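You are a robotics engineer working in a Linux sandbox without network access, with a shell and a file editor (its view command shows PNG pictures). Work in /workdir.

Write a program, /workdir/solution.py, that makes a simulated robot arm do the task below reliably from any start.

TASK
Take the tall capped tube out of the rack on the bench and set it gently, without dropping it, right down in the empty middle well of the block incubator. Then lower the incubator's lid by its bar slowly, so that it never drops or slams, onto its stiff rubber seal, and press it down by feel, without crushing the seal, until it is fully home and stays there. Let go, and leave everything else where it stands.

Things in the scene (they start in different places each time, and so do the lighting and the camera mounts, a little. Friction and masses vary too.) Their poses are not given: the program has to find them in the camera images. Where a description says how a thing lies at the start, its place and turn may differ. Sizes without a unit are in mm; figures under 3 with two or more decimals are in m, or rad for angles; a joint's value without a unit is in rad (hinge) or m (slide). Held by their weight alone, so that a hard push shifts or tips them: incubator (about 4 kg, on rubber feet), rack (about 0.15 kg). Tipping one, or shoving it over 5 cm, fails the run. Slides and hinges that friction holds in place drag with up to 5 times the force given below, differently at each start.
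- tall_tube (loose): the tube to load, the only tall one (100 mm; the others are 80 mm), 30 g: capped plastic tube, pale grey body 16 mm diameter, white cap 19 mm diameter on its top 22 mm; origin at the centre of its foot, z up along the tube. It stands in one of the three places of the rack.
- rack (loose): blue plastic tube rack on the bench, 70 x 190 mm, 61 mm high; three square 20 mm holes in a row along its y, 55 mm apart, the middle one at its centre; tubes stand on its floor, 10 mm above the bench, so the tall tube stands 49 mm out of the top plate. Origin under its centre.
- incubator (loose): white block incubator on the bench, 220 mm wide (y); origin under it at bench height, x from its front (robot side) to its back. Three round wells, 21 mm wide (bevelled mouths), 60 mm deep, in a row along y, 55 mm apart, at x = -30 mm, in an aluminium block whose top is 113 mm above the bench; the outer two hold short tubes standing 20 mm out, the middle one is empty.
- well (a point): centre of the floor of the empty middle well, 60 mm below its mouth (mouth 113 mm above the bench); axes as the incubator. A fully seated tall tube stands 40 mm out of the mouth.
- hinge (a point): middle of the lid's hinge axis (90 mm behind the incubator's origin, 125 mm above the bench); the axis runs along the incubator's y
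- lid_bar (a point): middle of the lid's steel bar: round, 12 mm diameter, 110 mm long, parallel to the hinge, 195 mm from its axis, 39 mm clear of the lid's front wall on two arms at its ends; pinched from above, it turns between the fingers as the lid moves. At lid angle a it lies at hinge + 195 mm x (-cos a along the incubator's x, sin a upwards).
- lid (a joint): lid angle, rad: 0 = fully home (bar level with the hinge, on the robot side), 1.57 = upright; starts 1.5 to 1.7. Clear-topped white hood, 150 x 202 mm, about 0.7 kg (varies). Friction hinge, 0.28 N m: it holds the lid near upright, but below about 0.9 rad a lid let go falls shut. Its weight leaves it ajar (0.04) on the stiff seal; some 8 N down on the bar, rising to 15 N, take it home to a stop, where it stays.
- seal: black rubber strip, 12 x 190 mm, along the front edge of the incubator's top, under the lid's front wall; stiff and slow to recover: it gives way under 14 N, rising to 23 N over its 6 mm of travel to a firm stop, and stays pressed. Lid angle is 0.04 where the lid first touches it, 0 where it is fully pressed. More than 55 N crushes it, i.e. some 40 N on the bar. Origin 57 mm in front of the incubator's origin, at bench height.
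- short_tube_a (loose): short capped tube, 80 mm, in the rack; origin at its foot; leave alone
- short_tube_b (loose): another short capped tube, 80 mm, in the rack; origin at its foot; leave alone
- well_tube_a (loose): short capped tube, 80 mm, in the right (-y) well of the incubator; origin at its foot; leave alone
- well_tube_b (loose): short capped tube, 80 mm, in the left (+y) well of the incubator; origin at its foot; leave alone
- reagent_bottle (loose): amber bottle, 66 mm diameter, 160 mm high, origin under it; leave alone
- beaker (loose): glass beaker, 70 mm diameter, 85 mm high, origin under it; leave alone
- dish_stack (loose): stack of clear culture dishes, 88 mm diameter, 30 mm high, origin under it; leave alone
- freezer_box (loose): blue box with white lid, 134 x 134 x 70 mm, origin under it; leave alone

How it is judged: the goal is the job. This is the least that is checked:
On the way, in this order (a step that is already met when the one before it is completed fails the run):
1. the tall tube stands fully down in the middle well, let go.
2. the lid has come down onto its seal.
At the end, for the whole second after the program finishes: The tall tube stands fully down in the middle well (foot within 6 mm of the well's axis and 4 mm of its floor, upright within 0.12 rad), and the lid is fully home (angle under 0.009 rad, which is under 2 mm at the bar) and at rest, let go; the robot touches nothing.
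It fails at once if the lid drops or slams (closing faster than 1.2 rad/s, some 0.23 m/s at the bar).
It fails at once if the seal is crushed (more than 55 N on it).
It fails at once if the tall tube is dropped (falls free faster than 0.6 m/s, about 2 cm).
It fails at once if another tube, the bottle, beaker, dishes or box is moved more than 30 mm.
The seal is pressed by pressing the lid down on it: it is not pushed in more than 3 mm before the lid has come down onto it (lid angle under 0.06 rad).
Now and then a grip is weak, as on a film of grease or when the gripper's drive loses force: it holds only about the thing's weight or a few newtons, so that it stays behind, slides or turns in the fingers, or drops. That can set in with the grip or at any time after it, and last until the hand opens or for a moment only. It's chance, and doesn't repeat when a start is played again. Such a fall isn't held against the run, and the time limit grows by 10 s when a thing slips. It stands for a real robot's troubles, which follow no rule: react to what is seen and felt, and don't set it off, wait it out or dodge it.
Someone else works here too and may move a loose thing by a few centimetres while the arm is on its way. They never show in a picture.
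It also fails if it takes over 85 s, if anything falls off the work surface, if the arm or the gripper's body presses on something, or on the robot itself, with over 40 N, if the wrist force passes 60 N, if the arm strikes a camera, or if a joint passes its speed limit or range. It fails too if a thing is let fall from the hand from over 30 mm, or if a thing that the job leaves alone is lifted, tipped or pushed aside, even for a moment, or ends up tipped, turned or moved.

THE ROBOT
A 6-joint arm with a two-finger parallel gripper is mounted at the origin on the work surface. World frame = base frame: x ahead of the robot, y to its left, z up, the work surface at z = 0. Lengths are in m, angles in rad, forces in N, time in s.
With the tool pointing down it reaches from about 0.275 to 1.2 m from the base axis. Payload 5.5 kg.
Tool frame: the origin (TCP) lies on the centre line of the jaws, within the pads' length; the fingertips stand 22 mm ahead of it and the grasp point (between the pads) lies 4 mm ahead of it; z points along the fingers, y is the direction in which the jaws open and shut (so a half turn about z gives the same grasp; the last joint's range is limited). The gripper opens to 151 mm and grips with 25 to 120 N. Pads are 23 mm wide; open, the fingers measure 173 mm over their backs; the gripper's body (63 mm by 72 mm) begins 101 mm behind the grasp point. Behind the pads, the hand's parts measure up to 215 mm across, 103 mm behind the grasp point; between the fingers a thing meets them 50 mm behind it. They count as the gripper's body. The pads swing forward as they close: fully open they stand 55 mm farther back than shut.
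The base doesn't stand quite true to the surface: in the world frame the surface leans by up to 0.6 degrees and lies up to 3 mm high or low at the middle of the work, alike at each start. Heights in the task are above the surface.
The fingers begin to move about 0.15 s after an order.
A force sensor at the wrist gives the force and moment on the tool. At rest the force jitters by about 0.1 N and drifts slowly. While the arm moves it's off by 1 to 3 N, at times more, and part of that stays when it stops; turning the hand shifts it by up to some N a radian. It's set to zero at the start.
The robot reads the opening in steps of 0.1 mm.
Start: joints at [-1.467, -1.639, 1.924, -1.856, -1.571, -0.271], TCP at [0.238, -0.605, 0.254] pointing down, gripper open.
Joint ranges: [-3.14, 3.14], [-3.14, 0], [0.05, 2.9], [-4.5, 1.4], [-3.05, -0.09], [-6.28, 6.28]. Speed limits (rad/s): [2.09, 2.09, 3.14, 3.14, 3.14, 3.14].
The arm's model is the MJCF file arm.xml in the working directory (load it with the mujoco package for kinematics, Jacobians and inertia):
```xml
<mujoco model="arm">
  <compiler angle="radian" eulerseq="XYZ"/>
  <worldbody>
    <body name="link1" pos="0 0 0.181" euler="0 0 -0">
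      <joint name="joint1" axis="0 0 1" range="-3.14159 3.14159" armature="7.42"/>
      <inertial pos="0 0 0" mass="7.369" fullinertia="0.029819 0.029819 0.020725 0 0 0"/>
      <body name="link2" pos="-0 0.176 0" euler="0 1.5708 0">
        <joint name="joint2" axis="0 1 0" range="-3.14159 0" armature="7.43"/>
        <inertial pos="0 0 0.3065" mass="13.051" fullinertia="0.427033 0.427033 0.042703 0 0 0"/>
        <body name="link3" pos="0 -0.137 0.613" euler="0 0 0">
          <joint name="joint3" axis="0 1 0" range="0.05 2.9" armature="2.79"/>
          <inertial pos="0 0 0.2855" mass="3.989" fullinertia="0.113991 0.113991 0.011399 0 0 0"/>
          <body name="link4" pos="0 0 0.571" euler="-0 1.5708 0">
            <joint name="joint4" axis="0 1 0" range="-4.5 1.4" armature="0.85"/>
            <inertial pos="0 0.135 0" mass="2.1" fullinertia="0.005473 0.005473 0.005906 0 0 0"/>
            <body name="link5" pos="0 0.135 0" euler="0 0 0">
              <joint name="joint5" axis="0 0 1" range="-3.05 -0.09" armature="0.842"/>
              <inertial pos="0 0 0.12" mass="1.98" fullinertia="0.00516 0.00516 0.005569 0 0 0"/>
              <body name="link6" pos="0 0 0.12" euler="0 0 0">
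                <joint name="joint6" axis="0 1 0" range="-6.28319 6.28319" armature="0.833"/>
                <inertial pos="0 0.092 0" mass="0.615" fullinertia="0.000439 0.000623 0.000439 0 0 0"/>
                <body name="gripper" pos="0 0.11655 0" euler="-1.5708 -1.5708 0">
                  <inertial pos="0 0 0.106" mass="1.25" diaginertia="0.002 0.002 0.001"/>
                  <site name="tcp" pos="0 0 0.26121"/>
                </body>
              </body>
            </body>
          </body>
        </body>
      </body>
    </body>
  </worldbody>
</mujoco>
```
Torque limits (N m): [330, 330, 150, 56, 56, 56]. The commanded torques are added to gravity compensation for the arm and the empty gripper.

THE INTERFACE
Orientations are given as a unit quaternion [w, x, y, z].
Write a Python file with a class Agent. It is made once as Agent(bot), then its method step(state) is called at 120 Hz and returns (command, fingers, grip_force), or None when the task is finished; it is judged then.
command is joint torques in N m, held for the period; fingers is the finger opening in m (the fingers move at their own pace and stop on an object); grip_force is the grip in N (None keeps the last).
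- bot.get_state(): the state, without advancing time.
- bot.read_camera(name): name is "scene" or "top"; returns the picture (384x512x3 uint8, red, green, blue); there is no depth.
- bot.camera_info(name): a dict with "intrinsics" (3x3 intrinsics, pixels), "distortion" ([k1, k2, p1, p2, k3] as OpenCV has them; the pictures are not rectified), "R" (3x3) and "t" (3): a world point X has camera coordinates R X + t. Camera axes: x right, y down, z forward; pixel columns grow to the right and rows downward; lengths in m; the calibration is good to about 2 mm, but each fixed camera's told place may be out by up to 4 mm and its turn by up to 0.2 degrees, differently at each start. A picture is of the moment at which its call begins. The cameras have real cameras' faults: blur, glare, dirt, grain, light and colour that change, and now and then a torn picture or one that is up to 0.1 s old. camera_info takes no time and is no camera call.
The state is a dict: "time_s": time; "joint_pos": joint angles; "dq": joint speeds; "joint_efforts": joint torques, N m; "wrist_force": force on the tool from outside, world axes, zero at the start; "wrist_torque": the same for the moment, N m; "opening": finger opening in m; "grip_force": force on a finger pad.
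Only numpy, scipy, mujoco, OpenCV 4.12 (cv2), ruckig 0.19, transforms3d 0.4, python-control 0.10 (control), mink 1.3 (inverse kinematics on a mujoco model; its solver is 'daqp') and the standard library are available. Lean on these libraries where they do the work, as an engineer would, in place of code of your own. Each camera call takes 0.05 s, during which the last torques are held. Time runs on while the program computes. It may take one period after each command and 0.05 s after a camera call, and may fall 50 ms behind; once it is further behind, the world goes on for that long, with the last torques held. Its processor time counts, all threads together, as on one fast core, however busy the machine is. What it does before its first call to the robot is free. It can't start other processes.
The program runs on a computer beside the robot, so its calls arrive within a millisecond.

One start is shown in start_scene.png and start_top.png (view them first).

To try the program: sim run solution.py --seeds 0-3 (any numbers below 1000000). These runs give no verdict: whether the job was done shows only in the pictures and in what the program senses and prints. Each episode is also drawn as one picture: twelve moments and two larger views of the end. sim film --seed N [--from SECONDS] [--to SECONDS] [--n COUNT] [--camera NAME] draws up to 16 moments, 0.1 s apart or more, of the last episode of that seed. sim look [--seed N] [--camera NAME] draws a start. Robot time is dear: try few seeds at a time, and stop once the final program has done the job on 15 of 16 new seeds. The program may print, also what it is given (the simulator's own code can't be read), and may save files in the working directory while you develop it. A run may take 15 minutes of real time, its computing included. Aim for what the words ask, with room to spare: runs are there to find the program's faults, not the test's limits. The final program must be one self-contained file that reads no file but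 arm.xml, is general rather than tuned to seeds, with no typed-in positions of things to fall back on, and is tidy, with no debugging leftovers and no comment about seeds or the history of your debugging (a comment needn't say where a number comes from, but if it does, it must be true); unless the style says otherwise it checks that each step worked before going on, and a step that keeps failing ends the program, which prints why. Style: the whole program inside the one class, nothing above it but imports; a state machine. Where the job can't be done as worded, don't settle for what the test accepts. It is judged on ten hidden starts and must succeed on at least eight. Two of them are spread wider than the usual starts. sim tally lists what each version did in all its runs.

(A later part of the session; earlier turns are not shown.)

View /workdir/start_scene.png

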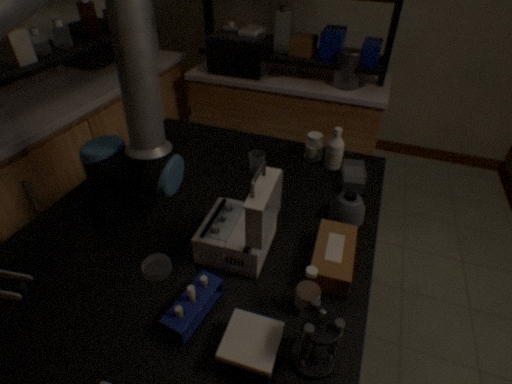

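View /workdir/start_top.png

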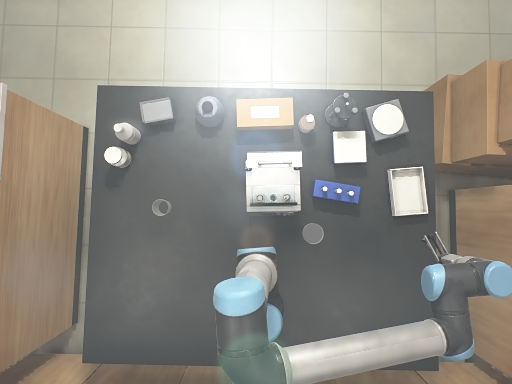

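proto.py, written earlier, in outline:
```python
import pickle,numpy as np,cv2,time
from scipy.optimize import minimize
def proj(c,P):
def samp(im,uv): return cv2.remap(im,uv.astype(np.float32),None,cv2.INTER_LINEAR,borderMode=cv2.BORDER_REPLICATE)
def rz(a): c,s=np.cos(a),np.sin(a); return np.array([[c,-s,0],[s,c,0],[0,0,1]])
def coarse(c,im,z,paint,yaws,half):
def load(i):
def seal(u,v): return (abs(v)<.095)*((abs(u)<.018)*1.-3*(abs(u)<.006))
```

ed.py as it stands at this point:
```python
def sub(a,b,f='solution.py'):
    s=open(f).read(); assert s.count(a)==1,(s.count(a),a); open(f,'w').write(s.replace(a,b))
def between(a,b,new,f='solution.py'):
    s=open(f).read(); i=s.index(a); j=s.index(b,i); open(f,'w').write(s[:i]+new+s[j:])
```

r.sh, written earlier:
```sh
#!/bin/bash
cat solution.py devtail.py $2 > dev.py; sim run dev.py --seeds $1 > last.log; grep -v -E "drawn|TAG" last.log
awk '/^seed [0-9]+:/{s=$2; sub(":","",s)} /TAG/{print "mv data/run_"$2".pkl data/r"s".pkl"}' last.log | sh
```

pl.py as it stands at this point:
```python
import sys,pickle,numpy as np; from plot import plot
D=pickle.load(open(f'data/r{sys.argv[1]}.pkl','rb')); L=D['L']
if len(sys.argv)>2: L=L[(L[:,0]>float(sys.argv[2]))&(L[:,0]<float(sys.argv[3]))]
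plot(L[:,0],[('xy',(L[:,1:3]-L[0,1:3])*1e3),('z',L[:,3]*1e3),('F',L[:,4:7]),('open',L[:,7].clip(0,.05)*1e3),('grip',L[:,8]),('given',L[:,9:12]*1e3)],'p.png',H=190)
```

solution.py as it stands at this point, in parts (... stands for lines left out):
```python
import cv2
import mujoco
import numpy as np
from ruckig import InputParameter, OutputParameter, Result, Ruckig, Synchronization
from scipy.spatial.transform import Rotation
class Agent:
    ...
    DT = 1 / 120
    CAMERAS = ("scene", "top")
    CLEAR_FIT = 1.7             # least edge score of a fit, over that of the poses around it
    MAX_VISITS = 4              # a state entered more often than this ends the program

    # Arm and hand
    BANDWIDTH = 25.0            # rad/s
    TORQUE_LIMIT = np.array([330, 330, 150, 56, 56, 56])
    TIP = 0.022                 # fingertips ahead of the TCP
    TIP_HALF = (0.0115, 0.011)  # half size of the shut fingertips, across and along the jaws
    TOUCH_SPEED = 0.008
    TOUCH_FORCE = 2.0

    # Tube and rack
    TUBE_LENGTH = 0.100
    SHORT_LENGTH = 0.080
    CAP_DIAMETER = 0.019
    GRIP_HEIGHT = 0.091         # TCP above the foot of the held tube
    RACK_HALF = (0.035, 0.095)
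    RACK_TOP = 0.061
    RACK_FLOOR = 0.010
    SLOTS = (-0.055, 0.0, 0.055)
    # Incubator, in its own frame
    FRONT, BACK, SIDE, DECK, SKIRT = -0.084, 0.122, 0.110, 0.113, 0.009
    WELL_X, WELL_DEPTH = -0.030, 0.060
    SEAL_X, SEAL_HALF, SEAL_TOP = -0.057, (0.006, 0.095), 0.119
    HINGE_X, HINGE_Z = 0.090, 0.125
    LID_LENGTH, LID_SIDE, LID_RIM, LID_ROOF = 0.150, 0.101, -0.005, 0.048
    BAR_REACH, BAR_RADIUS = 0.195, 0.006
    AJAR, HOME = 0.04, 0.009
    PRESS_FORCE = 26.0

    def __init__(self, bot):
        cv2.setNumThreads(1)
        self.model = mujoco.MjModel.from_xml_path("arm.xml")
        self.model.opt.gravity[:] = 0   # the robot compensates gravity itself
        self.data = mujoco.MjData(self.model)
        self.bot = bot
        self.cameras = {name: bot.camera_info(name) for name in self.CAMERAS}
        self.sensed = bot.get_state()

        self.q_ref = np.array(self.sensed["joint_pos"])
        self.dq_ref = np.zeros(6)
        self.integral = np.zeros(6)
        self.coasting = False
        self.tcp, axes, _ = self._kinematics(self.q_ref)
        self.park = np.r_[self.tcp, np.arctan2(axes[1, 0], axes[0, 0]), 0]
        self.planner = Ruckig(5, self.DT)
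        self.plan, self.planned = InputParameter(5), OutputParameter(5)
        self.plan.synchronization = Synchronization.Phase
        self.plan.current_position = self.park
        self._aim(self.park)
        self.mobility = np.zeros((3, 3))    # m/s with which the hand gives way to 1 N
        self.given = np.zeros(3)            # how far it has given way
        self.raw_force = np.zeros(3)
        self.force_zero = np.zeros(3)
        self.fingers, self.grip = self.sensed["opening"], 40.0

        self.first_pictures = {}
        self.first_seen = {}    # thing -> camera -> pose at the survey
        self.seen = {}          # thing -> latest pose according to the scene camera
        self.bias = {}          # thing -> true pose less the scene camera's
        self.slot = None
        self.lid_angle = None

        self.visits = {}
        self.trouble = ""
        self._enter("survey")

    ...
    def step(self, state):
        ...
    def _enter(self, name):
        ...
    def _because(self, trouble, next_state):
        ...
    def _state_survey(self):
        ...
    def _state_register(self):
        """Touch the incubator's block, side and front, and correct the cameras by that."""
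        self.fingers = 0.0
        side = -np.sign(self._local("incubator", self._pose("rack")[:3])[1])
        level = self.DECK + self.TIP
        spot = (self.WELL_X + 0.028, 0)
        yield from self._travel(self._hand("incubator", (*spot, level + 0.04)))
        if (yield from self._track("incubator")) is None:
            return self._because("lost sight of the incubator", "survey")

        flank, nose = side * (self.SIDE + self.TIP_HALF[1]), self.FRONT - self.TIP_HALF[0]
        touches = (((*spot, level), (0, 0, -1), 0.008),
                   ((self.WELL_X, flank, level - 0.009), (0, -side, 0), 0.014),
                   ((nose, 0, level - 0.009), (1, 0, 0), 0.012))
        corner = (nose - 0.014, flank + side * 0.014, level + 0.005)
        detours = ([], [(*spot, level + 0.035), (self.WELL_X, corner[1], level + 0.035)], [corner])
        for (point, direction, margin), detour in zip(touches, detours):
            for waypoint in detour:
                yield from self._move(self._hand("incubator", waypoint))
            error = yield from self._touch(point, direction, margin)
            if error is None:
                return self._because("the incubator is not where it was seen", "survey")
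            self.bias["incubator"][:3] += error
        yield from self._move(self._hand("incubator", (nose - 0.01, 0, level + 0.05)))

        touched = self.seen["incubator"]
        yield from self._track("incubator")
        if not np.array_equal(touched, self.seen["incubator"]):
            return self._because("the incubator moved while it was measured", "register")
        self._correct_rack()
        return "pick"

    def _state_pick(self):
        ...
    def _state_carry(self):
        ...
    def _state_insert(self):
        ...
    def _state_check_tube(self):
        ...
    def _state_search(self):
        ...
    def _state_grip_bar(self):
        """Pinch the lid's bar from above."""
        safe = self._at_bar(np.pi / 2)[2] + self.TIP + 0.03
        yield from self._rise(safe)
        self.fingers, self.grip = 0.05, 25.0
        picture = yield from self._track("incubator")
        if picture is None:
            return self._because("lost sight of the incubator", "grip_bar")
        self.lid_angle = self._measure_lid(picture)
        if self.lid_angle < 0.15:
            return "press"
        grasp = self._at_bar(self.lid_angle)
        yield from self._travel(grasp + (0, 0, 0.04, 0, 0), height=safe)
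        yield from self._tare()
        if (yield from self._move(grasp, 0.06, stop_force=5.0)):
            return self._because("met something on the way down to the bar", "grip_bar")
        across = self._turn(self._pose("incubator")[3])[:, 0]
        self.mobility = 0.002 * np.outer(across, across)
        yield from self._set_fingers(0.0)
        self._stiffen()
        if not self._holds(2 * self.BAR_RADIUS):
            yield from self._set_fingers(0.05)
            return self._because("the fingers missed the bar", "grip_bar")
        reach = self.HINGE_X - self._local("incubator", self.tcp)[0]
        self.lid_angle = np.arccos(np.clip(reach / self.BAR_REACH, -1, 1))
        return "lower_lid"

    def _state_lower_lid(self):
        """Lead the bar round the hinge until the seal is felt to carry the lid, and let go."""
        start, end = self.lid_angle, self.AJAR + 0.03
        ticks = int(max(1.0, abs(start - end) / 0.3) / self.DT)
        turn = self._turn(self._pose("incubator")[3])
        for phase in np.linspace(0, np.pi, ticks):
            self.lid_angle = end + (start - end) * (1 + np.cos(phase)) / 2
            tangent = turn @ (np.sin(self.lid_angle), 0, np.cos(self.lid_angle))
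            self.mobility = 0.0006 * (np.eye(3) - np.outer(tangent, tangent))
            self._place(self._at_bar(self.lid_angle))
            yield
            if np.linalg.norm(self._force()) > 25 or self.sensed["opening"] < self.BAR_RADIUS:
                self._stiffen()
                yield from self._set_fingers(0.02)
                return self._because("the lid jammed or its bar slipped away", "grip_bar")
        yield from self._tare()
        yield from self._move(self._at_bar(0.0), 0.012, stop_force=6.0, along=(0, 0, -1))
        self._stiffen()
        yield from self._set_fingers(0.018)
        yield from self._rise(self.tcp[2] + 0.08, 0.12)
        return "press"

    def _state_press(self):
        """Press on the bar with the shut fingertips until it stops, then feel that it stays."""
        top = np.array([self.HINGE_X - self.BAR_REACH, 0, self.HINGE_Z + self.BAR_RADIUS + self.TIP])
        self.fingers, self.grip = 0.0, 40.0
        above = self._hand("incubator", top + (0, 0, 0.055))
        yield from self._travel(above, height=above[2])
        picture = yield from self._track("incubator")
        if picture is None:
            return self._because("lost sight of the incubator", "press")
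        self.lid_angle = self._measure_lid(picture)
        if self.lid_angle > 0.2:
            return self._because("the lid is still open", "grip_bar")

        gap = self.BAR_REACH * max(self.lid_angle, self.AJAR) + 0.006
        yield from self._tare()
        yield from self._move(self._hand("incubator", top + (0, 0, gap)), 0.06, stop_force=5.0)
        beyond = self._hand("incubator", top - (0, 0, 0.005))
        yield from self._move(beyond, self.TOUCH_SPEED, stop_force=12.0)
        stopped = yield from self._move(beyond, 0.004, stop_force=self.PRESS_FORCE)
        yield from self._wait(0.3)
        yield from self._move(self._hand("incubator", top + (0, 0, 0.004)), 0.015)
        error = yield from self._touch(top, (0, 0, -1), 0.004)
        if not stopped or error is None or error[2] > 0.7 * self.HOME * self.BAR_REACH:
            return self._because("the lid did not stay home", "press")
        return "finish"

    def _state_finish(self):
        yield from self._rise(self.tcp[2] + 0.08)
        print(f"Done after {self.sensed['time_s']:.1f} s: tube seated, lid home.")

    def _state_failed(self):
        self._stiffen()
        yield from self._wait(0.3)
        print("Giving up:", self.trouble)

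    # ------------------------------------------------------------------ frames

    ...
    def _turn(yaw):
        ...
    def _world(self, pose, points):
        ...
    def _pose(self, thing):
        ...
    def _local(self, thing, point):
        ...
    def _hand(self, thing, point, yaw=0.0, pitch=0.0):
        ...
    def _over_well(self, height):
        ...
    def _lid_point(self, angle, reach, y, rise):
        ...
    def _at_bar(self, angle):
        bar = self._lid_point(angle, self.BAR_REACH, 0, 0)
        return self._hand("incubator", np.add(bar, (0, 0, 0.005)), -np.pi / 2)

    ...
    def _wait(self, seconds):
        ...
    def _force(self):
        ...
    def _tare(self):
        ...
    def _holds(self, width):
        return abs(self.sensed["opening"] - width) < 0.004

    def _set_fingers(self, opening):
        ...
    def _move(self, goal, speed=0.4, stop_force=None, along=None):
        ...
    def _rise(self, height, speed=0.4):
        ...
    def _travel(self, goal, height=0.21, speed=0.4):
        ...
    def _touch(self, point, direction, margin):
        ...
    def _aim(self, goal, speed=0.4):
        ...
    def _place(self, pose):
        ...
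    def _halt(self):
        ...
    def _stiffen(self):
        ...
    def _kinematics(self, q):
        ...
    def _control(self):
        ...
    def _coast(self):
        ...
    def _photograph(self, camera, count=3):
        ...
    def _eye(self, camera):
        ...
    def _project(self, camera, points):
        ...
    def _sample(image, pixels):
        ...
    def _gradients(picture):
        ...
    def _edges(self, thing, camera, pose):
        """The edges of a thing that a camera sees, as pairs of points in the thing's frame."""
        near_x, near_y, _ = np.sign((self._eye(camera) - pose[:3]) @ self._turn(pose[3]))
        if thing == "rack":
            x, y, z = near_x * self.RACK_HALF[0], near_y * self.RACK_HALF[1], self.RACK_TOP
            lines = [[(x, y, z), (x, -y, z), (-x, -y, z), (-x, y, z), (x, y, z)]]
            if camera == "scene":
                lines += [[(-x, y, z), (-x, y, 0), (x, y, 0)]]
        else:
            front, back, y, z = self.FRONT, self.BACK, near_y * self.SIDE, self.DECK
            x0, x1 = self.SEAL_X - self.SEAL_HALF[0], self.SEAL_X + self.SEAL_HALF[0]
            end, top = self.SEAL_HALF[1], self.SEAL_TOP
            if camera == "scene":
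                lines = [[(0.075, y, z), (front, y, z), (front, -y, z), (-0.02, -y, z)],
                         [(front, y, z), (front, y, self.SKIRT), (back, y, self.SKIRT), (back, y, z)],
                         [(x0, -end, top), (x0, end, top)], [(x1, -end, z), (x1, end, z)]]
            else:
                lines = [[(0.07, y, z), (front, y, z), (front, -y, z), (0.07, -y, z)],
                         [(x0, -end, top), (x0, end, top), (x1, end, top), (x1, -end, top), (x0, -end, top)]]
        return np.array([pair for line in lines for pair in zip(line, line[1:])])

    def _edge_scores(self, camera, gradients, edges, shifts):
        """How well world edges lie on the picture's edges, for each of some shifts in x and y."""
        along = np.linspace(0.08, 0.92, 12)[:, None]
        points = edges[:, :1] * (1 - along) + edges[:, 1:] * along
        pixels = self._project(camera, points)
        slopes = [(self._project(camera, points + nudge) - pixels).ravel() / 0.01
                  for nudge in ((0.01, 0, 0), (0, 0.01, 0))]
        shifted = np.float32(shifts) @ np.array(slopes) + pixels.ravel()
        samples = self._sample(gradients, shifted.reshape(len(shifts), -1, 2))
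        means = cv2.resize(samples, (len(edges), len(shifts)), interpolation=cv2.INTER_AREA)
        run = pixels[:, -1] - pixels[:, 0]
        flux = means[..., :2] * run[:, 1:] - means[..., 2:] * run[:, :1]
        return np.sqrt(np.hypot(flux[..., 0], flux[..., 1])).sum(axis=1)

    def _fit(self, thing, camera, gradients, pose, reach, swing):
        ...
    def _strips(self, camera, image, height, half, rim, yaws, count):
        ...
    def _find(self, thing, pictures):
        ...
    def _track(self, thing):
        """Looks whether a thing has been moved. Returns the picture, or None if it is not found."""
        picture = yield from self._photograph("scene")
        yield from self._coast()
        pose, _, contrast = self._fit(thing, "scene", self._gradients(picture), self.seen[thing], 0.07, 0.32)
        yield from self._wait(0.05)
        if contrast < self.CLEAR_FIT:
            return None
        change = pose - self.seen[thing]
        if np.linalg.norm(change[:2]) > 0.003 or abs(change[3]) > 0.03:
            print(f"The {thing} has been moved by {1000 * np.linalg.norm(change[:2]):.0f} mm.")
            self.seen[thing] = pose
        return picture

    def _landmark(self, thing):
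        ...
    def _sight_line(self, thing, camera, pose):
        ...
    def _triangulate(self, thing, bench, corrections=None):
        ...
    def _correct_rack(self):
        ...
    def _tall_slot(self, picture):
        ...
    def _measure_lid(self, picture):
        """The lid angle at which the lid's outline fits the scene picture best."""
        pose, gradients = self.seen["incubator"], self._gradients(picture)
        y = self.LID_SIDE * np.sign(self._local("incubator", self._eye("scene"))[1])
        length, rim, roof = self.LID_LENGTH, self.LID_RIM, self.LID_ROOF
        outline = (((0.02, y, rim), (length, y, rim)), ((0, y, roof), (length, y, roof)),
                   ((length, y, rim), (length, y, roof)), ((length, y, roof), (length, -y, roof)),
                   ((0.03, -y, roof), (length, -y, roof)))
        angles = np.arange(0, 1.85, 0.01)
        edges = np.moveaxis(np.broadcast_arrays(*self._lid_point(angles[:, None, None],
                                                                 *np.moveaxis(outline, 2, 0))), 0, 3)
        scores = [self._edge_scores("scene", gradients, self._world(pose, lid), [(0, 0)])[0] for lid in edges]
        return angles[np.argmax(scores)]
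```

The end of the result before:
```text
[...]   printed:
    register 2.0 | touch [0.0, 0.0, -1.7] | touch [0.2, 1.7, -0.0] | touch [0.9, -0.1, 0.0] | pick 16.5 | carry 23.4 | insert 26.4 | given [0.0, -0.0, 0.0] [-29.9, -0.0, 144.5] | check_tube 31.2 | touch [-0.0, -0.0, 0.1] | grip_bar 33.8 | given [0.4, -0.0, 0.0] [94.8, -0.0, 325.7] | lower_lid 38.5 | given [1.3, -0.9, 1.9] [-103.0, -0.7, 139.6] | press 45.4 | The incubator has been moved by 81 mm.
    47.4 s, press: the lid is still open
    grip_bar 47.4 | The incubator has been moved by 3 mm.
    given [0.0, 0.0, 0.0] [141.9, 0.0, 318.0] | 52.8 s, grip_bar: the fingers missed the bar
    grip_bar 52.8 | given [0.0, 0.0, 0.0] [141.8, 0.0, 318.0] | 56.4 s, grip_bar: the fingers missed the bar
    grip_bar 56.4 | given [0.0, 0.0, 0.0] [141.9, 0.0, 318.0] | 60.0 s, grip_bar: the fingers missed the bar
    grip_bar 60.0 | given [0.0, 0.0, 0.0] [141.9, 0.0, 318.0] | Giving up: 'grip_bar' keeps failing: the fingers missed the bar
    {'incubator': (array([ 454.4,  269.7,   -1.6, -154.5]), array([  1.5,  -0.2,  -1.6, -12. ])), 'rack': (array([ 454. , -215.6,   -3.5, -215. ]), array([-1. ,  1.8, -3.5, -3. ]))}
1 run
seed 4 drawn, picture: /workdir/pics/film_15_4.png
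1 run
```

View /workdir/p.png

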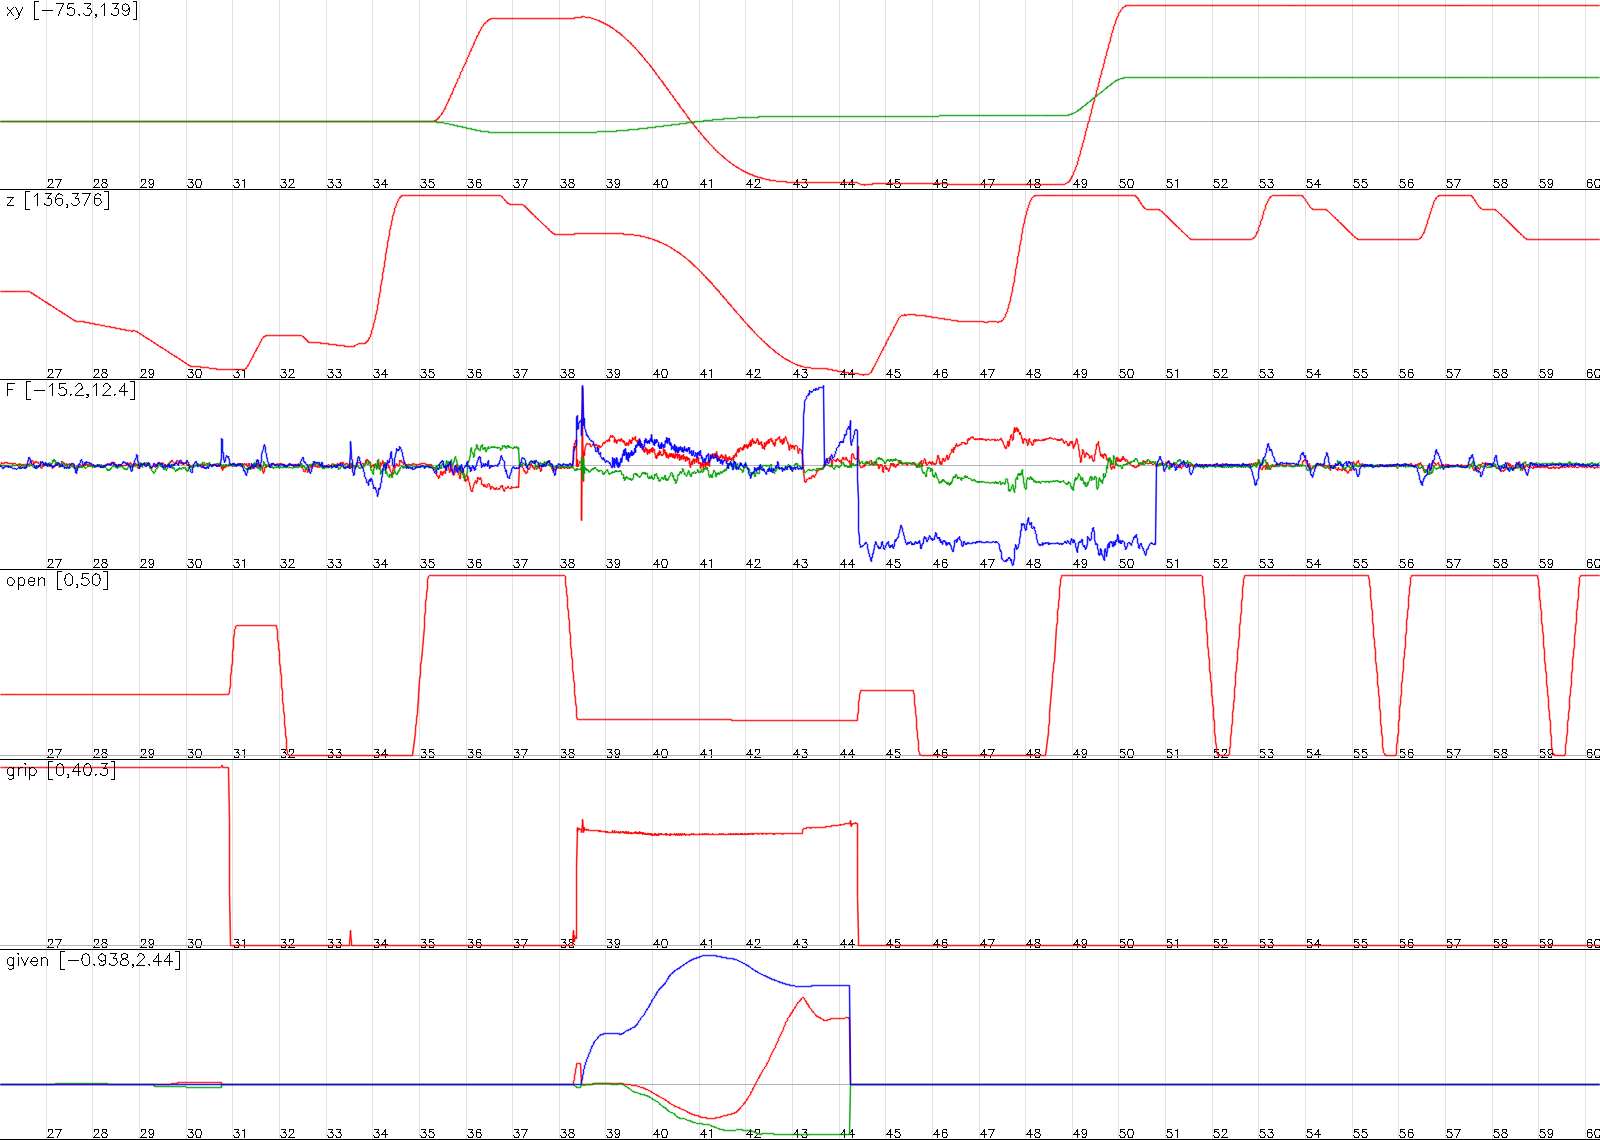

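```bash
cd /workdir; sim film --seed 4 --from 38 --to 45 --n 6 --camera scene; python pl.py 4 37.5 45; cat > pv.py <<'E'
import sys,pickle,numpy as np,cv2
from proto import proj
D=pickle.load(open(f'data/r{sys.argv[1]}.pkl','rb')); T=[]
for t,st,c,p in D['pics']:
    if c!='scene': continue
    th='rack' if st=='pick' else 'incubator'
    u=proj(D['info'][c],D['first'][th]['scene'][:3]+[-.02,0,.14]); a=cv2.getRectSubPix(p.astype('f'),(130,130),tuple(u.round()+.5))[...,::-1]
    a=cv2.resize((a/a.max())**.8*255,(390,390),interpolation=cv2.INTER_CUBIC).clip(0,255).astype('uint8'); cv2.putText(a,'%.1f %s'%(t,st),(4,16),0,.6,(0,255,255)); T.append(a)
T+=[T[0]*0]*(-len(T)%4); cv2.imwrite('m.png',np.vstack([np.hstack(T[j:j+4]) for j in range(0,len(T),4)]))
E
python pv.py 4
```

View /workdir/m.png

```text
picture: /workdir/pics/part_0_4.png
```

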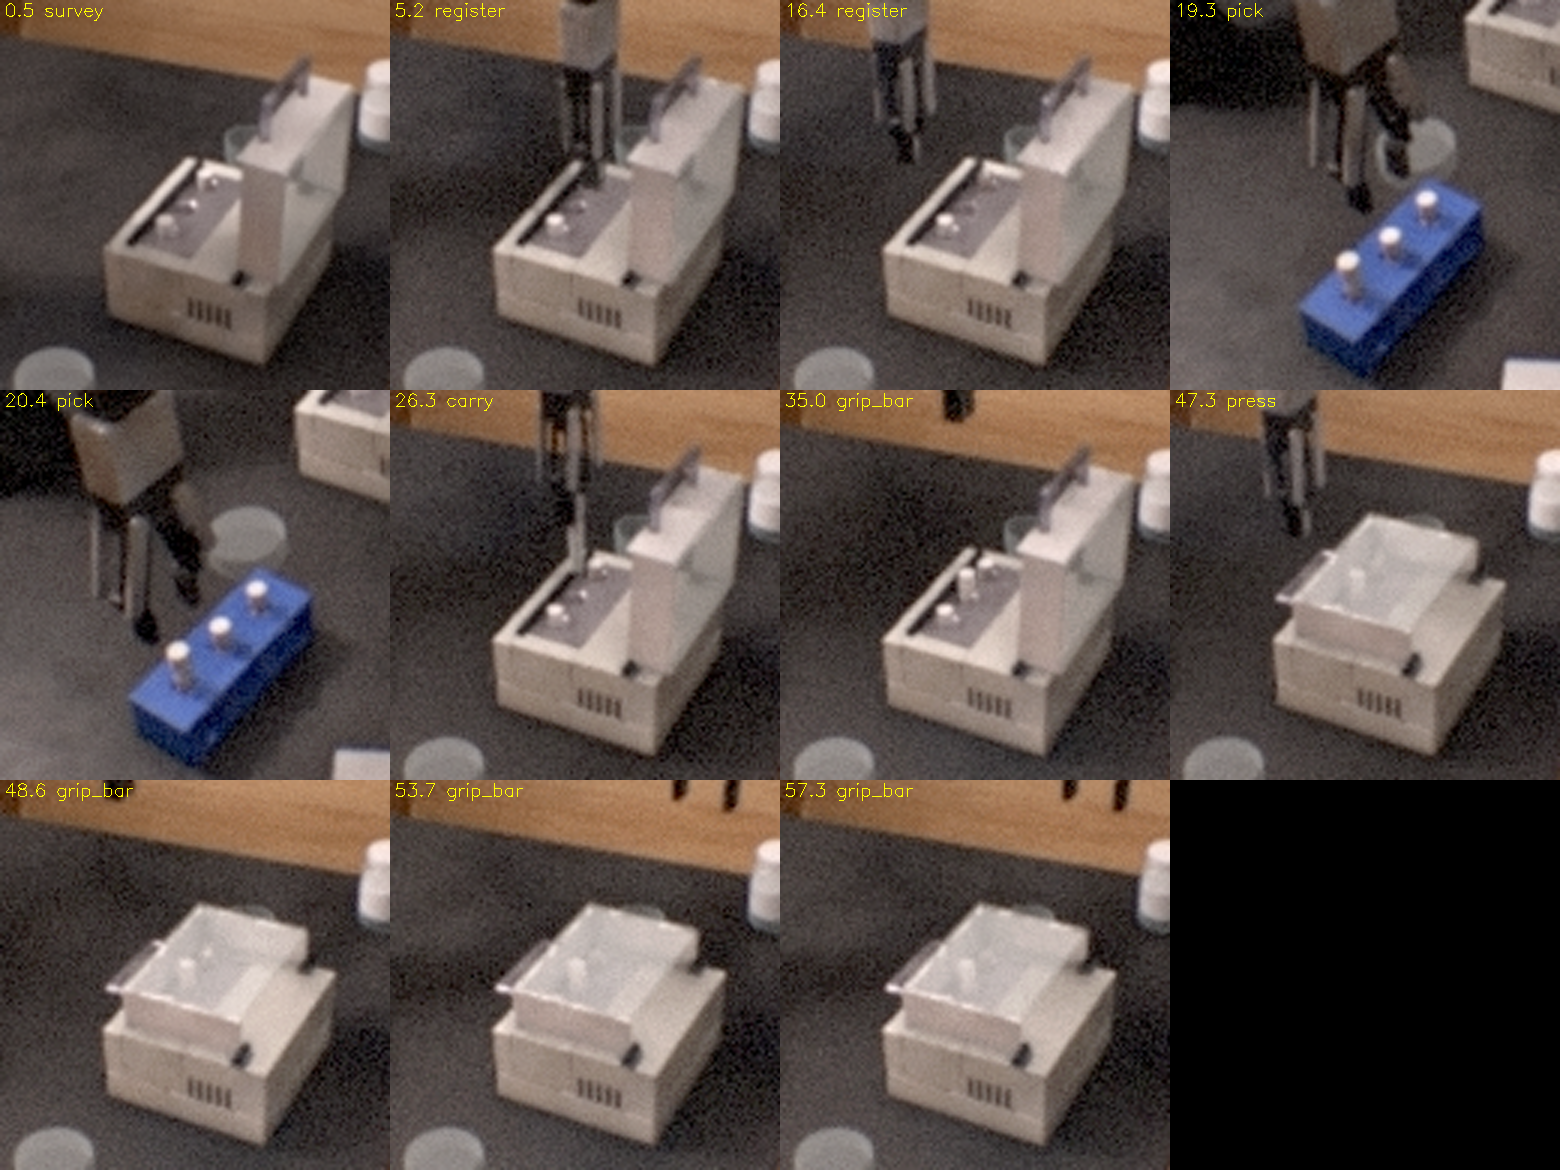

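```bash
cd /workdir; cat > e3.py <<'E'
from ed import *
between('    def _state_lower_lid','    def _state_finish','''    def _state_lower_lid(self):
        """Lead the bar round the hinge until the seal is felt to carry the lid, and let go."""
        turn = self._turn(self._pose("incubator")[3])
        start = self._at_bar(self.lid_angle)
        self.given = (self.plan.current_position - start)[:3]
        self.plan.current_position = start
        rate = drag = 0.0
        while self.lid_angle > -0.03:       # the bar may have rolled up between the pads
            rate = min(rate + 0.8 * self.DT, np.clip(1.6 * (self.lid_angle - 0.07), 0.06, 0.42))
            self.lid_angle -= rate * self.DT
            tangent = turn @ (np.sin(self.lid_angle), 0, np.cos(self.lid_angle))
            self.mobility = 0.0004 * (np.eye(3) - np.outer(tangent, tangent))
            self._place(self._at_bar(self.lid_angle))
            yield
            load = self._force() @ tangent
            drag += (load - drag) * self.DT / 0.8
            on_seal = self.lid_angle < 0.2 and load > drag + 5
            if on_seal or np.linalg.norm(self._force()) > 25 or self.sensed["opening"] < 0.004:
                break
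        self._stiffen()
        yield from self._set_fingers(0.018)
        yield from self._rise(self.tcp[2] + 0.06, 0.12)
        return "check_lid"

    def _state_check_lid(self):
        self.lid_angle = self._measure_lid((yield from self._photograph("scene")))
        if self.lid_angle > self.NEARLY_SHUT:
            return self._because(f"the lid is still open by {self.lid_angle:.2f} rad", "grip_bar")
        return "press"

    def _state_press(self):
        """Press on the bar with the shut fingertips until it stops, then feel that it stays."""
        top = np.array([self.HINGE_X - self.BAR_REACH, 0, self.HINGE_Z + self.BAR_RADIUS + self.TIP])
        self.fingers, self.grip = 0.0, 40.0
        above = self._hand("incubator", top + (0, 0, 0.05))
        yield from self._travel(above, height=above[2])
        if (yield from self._track("incubator")) is None:
            return self._because("lost sight of the incubator", "check_lid")
        yield from self._move(self._hand("incubator", top + (0, 0, 0.05)))

        gap = self.BAR_REACH * max(self.lid_angle, self.AJAR) + 0.004
        yield from self._tare()
        yield from self._move(self._hand("incubator", top + (0, 0, gap)), 0.06, stop_force=5.0)
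        beyond = self._hand("incubator", top - (0, 0, 0.006))
        yield from self._move(beyond, 0.008, stop_force=12.0)
        stopped = yield from self._move(beyond, 0.004, stop_force=self.PRESS_FORCE)
        yield from self._wait(0.3)
        yield from self._move(self._hand("incubator", top + (0, 0, 0.004)), 0.015)
        error = yield from self._touch(top, (0, 0, -1), 0.004)
        if not stopped or error is None or error[2] > 0.7 * self.HOME * self.BAR_REACH:
            return self._because("the lid did not stay home", "press")
        return "finish"

''')
sub('np.add(bar, (0, 0, 0.005))','np.add(bar, (0, 0, -0.002))')
sub('''        across = self._turn(self._pose("incubator")[3])[:, 0]
        self.mobility = 0.002 * np.outer(across, across)
''','''        self.mobility = np.diag([0.002, 0.002, 0.001])
''')
sub('if self.lid_angle < 0.15:','if self.lid_angle <= self.NEARLY_SHUT:')
sub('AJAR, HOME = 0.04, 0.009','NEARLY_SHUT, AJAR, HOME = 0.15, 0.04, 0.009')
sub('self.lid_angle = None','self.lid_angle = np.pi / 2')
sub('TOUCH_SPEED = 0.008','TOUCH_SPEED = 0.012')
sub('''            if camera == "scene":
                lines = [[(0.075, y, z), (front, y, z), (front, -y, z), (-0.02, -y, z)],
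                         [(front, y, z), (front, y, self.SKIRT), (back, y, self.SKIRT), (back, y, z)],
                         [(x0, -end, top), (x0, end, top)], [(x1, -end, z), (x1, end, z)]]
''','''            flank = [(0.075, y, z), (front, y, z), (front, y, self.SKIRT), (back, y, self.SKIRT), (back, y, z)]
            if camera == "scene" and self.lid_angle < 1.3:
                lines = [flank, *self._lid_edges(self.lid_angle, near_y)]
            elif camera == "scene":
                lines = [flank, [(front, y, z), (front, -y, z), (-0.02, -y, z)],
                         [(x0, -end, top), (x0, end, top)], [(x1, -end, z), (x1, end, z)]]
''')
sub('''    def _edge_scores''','''    def _lid_edges(self, angle, near_side):
        y, length, rim, roof = near_side * self.LID_SIDE, self.LID_LENGTH, self.LID_RIM, self.LID_ROOF
        outline = (((0.02, y, rim), (length, y, rim)), ((0, y, roof), (length, y, roof)),
                   ((length, y, rim), (length, y, roof)), ((length, y, roof), (length, -y, roof)),
                   ((0.03, -y, roof), (length, -y, roof)))
        return [[self._lid_point(angle, *point) for point in edge] for edge in outline]

    def _edge_scores''')
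between('        y = self.LID_SIDE * np.sign','        return angles[','''        near_side = np.sign(self._local("incubator", self._eye("scene"))[1])
        angles = np.arange(0, 1.85, 0.01)
        scores = [self._edge_scores("scene", gradients, self._world(pose, self._lid_edges(angle, near_side)), [(0, 0)])
                  for angle in angles]
''')
sub('return abs(self.sensed["opening"] - width) < 0.004','return -0.0065 < self.sensed["opening"] - width < 0.003     # the pads give by 2 mm')
sub('''if np.linalg.norm(change[:2]) > 0.003 or abs(change[3]) > 0.03:''','''if np.linalg.norm(change[:2]) > (0.002 if thing == "rack" else 0.005) or abs(change[3]) > 0.05:''')
s=open('solution.py').read().replace('level - 0.009','level - 0.011'); open('solution.py','w').write(s)
E
python e3.py; cat > probe.py <<'E'

_B2=Agent
class Agent(_B2):
    def _state_insert(s):
        yield from s._tare()
        if not (yield from s._move(s._over_well(-.015),.03,3.)):
            c=s._over_well(-.015); r=[]
            for d in ((1,0,0),(-1,0,0),(0,1,0),(0,-1,0)):
                al=s._turn(c[3])@d; yield from s._tare(); yield from s._move(c+np.r_[al,0,0]*.006,.006,.8,al); r.append((s.tcp-c[:3])@al*1e3); yield from s._move(c)
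            print('PROBE',np.array(r))
        return (yield from super()._state_insert())
E
./r.sh 8-11 probe.py; python pl.py 8 34 90
```

View /workdir/p.png

```text
seed 8: ran (54.6 s, 0.47 s of it while the program computed)
  peaks (forces smoothed over 0.04 s; joint_speed as a share of its limit): {'wrist_N': 26.65, 'joint_speed': 0.53}
  printed:
    register 2.0 | touch [0.0, 0.0, -1.4] | touch [-0.6, 3.9, -0.0] | touch [-4.6, -0.6, -0.0] | pick 14.2 | carry 19.8 | insert 22.4 | PROBE [3.2 3.1 3.3 2.1]
    given [0.0, -0.0, 0.0] [-29.9, -0.0, 145.2] | check_tube 32.1 | touch [-0.0, -0.0, 0.1] | grip_bar 34.5 | given [1.3, 0.2, 0.7] [91.9, -0.0, 319.2] | lower_lid 39.2 | given [1.8, -0.3, 1.5] [-102.7, -0.6, 141.1] | check_lid 45.0 | press 45.4 | touch [-0.0, -0.0, 0.1] | finish 52.6 | Done after 53.3 s: tube seated, lid home.
    {'incubator': (array([576.4,  98.5,  -2.4, 141. ]), array([-10.5,  10.6,  -2.4, -12. ])), 'rack': (array([ 540.8, -246.8,   -3. ,  -86. ]), array([-9.9,  6.5, -3. ,  0. ]))}
seed 9: ran (56.62 s, 0.39 s of it while the program computed)
  peaks (forces smoothed over 0.04 s; joint_speed as a share of its limit): {'wrist_N': 25.87, 'joint_speed': 0.52}
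  printed:
    register 2.0 | touch [0.0, 0.0, -2.7] | touch [0.0, 0.2, -0.0] | touch [-3.1, 0.1, -0.0] | pick 14.7 | carry 21.4 | insert 24.4 | PROBE [3.  3.3 3.  2.3]
    given [0.0, -0.0, 0.0] [-29.9, -0.0, 144.3] | check_tube 34.2 | touch [-0.0, -0.0, 0.1] | grip_bar 36.5 | given [1.5, 0.0, 0.8] [95.9, 0.0, 319.2] | lower_lid 41.2 | given [1.9, 3.6, 1.7] [-102.6, 3.5, 141.5] | check_lid 47.1 | press 47.4 | touch [-0.0, -0.0, 0.2] | finish 54.7 | Done after 55.3 s: tube seated, lid home.
    {'incubator': (array([575.4,  82.5,  -2.4, -31.5]), array([ 1.1,  0.1, -2.4,  0. ])), 'rack': (array([ 427.5, -300.6,   -3.9, -357. ]), array([-1.5,  0.8, -3.9,  9. ]))}
seed 10: ran (54.88 s, 0.4 s of it while the program computed)
  peaks (forces smoothed over 0.04 s; joint_speed as a share of its limit): {'wrist_N': 27.21, 'joint_speed': 0.53}
  printed:
    register 2.0 | touch [0.0, 0.0, -2.5] | touch [-0.0, -0.6, 0.0] | touch [-3.3, 0.2, -0.0] | pick 14.4 | carry 20.1 | insert 22.8 | PROBE [3.1 2.7 3.6 1.7]
    given [0.0, 0.0, 0.0] [-29.9, -0.0, 144.0] | check_tube 32.5 | touch [-0.0, -0.0, 0.1] | grip_bar 34.9 | given [1.1, 0.0, 0.8] [97.3, -0.0, 319.1] | lower_lid 39.5 | given [1.8, 0.1, 1.8] [-102.7, 0.1, 141.5] | check_lid 45.5 | press 45.8 | touch [-0.0, -0.0, 0.2] | finish 52.9 | Done after 53.6 s: tube seated, lid home.
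    {'incubator': (array([535.3, -32.4,  -2.7, -71.5]), array([-5.6,  0.8, -2.7, -6. ])), 'rack': (array([ 387. , -380.3,   -4.3,  175. ]), array([-7.3,  0.4, -4.3, -6. ]))}
seed 11: ran (55.72 s, 0.39 s of it while the program computed)
  peaks (forces smoothed over 0.04 s; joint_speed as a share of its limit): {'wrist_N': 26.46, 'joint_speed': 0.52}
  printed:
    register 2.0 | touch [0.0, 0.0, -1.9] | touch [0.3, 2.7, -0.0] | touch [2.0, -0.2, 0.0] | pick 14.6 | carry 21.2 | insert 23.9 | PROBE [3.7 2.5 2.9 2.5]
    given [0.0, 0.0, 0.0] [-30.0, -0.0, 146.3] | check_tube 33.5 | touch [-0.0, -0.0, 0.1] | grip_bar 35.8 | given [1.6, -0.0, 0.8] [80.6, 0.0, 319.0] | lower_lid 40.6 | given [1.9, 0.8, 1.3] [-102.7, 0.9, 141.2] | check_lid 46.2 | press 46.6 | touch [-0.0, -0.0, 0.2] | finish 53.8 | Done after 54.4 s: tube seated, lid home.
    {'incubator': (array([ 534.7,   26.9,   -2.5, -100. ]), array([-0.3,  7.5, -2.5, -3. ])), 'rack': (array([ 356.5, -260.4,   -1.5, -166. ]), array([-0.5,  4.3, -1.5, 12. ]))}
4 run
```

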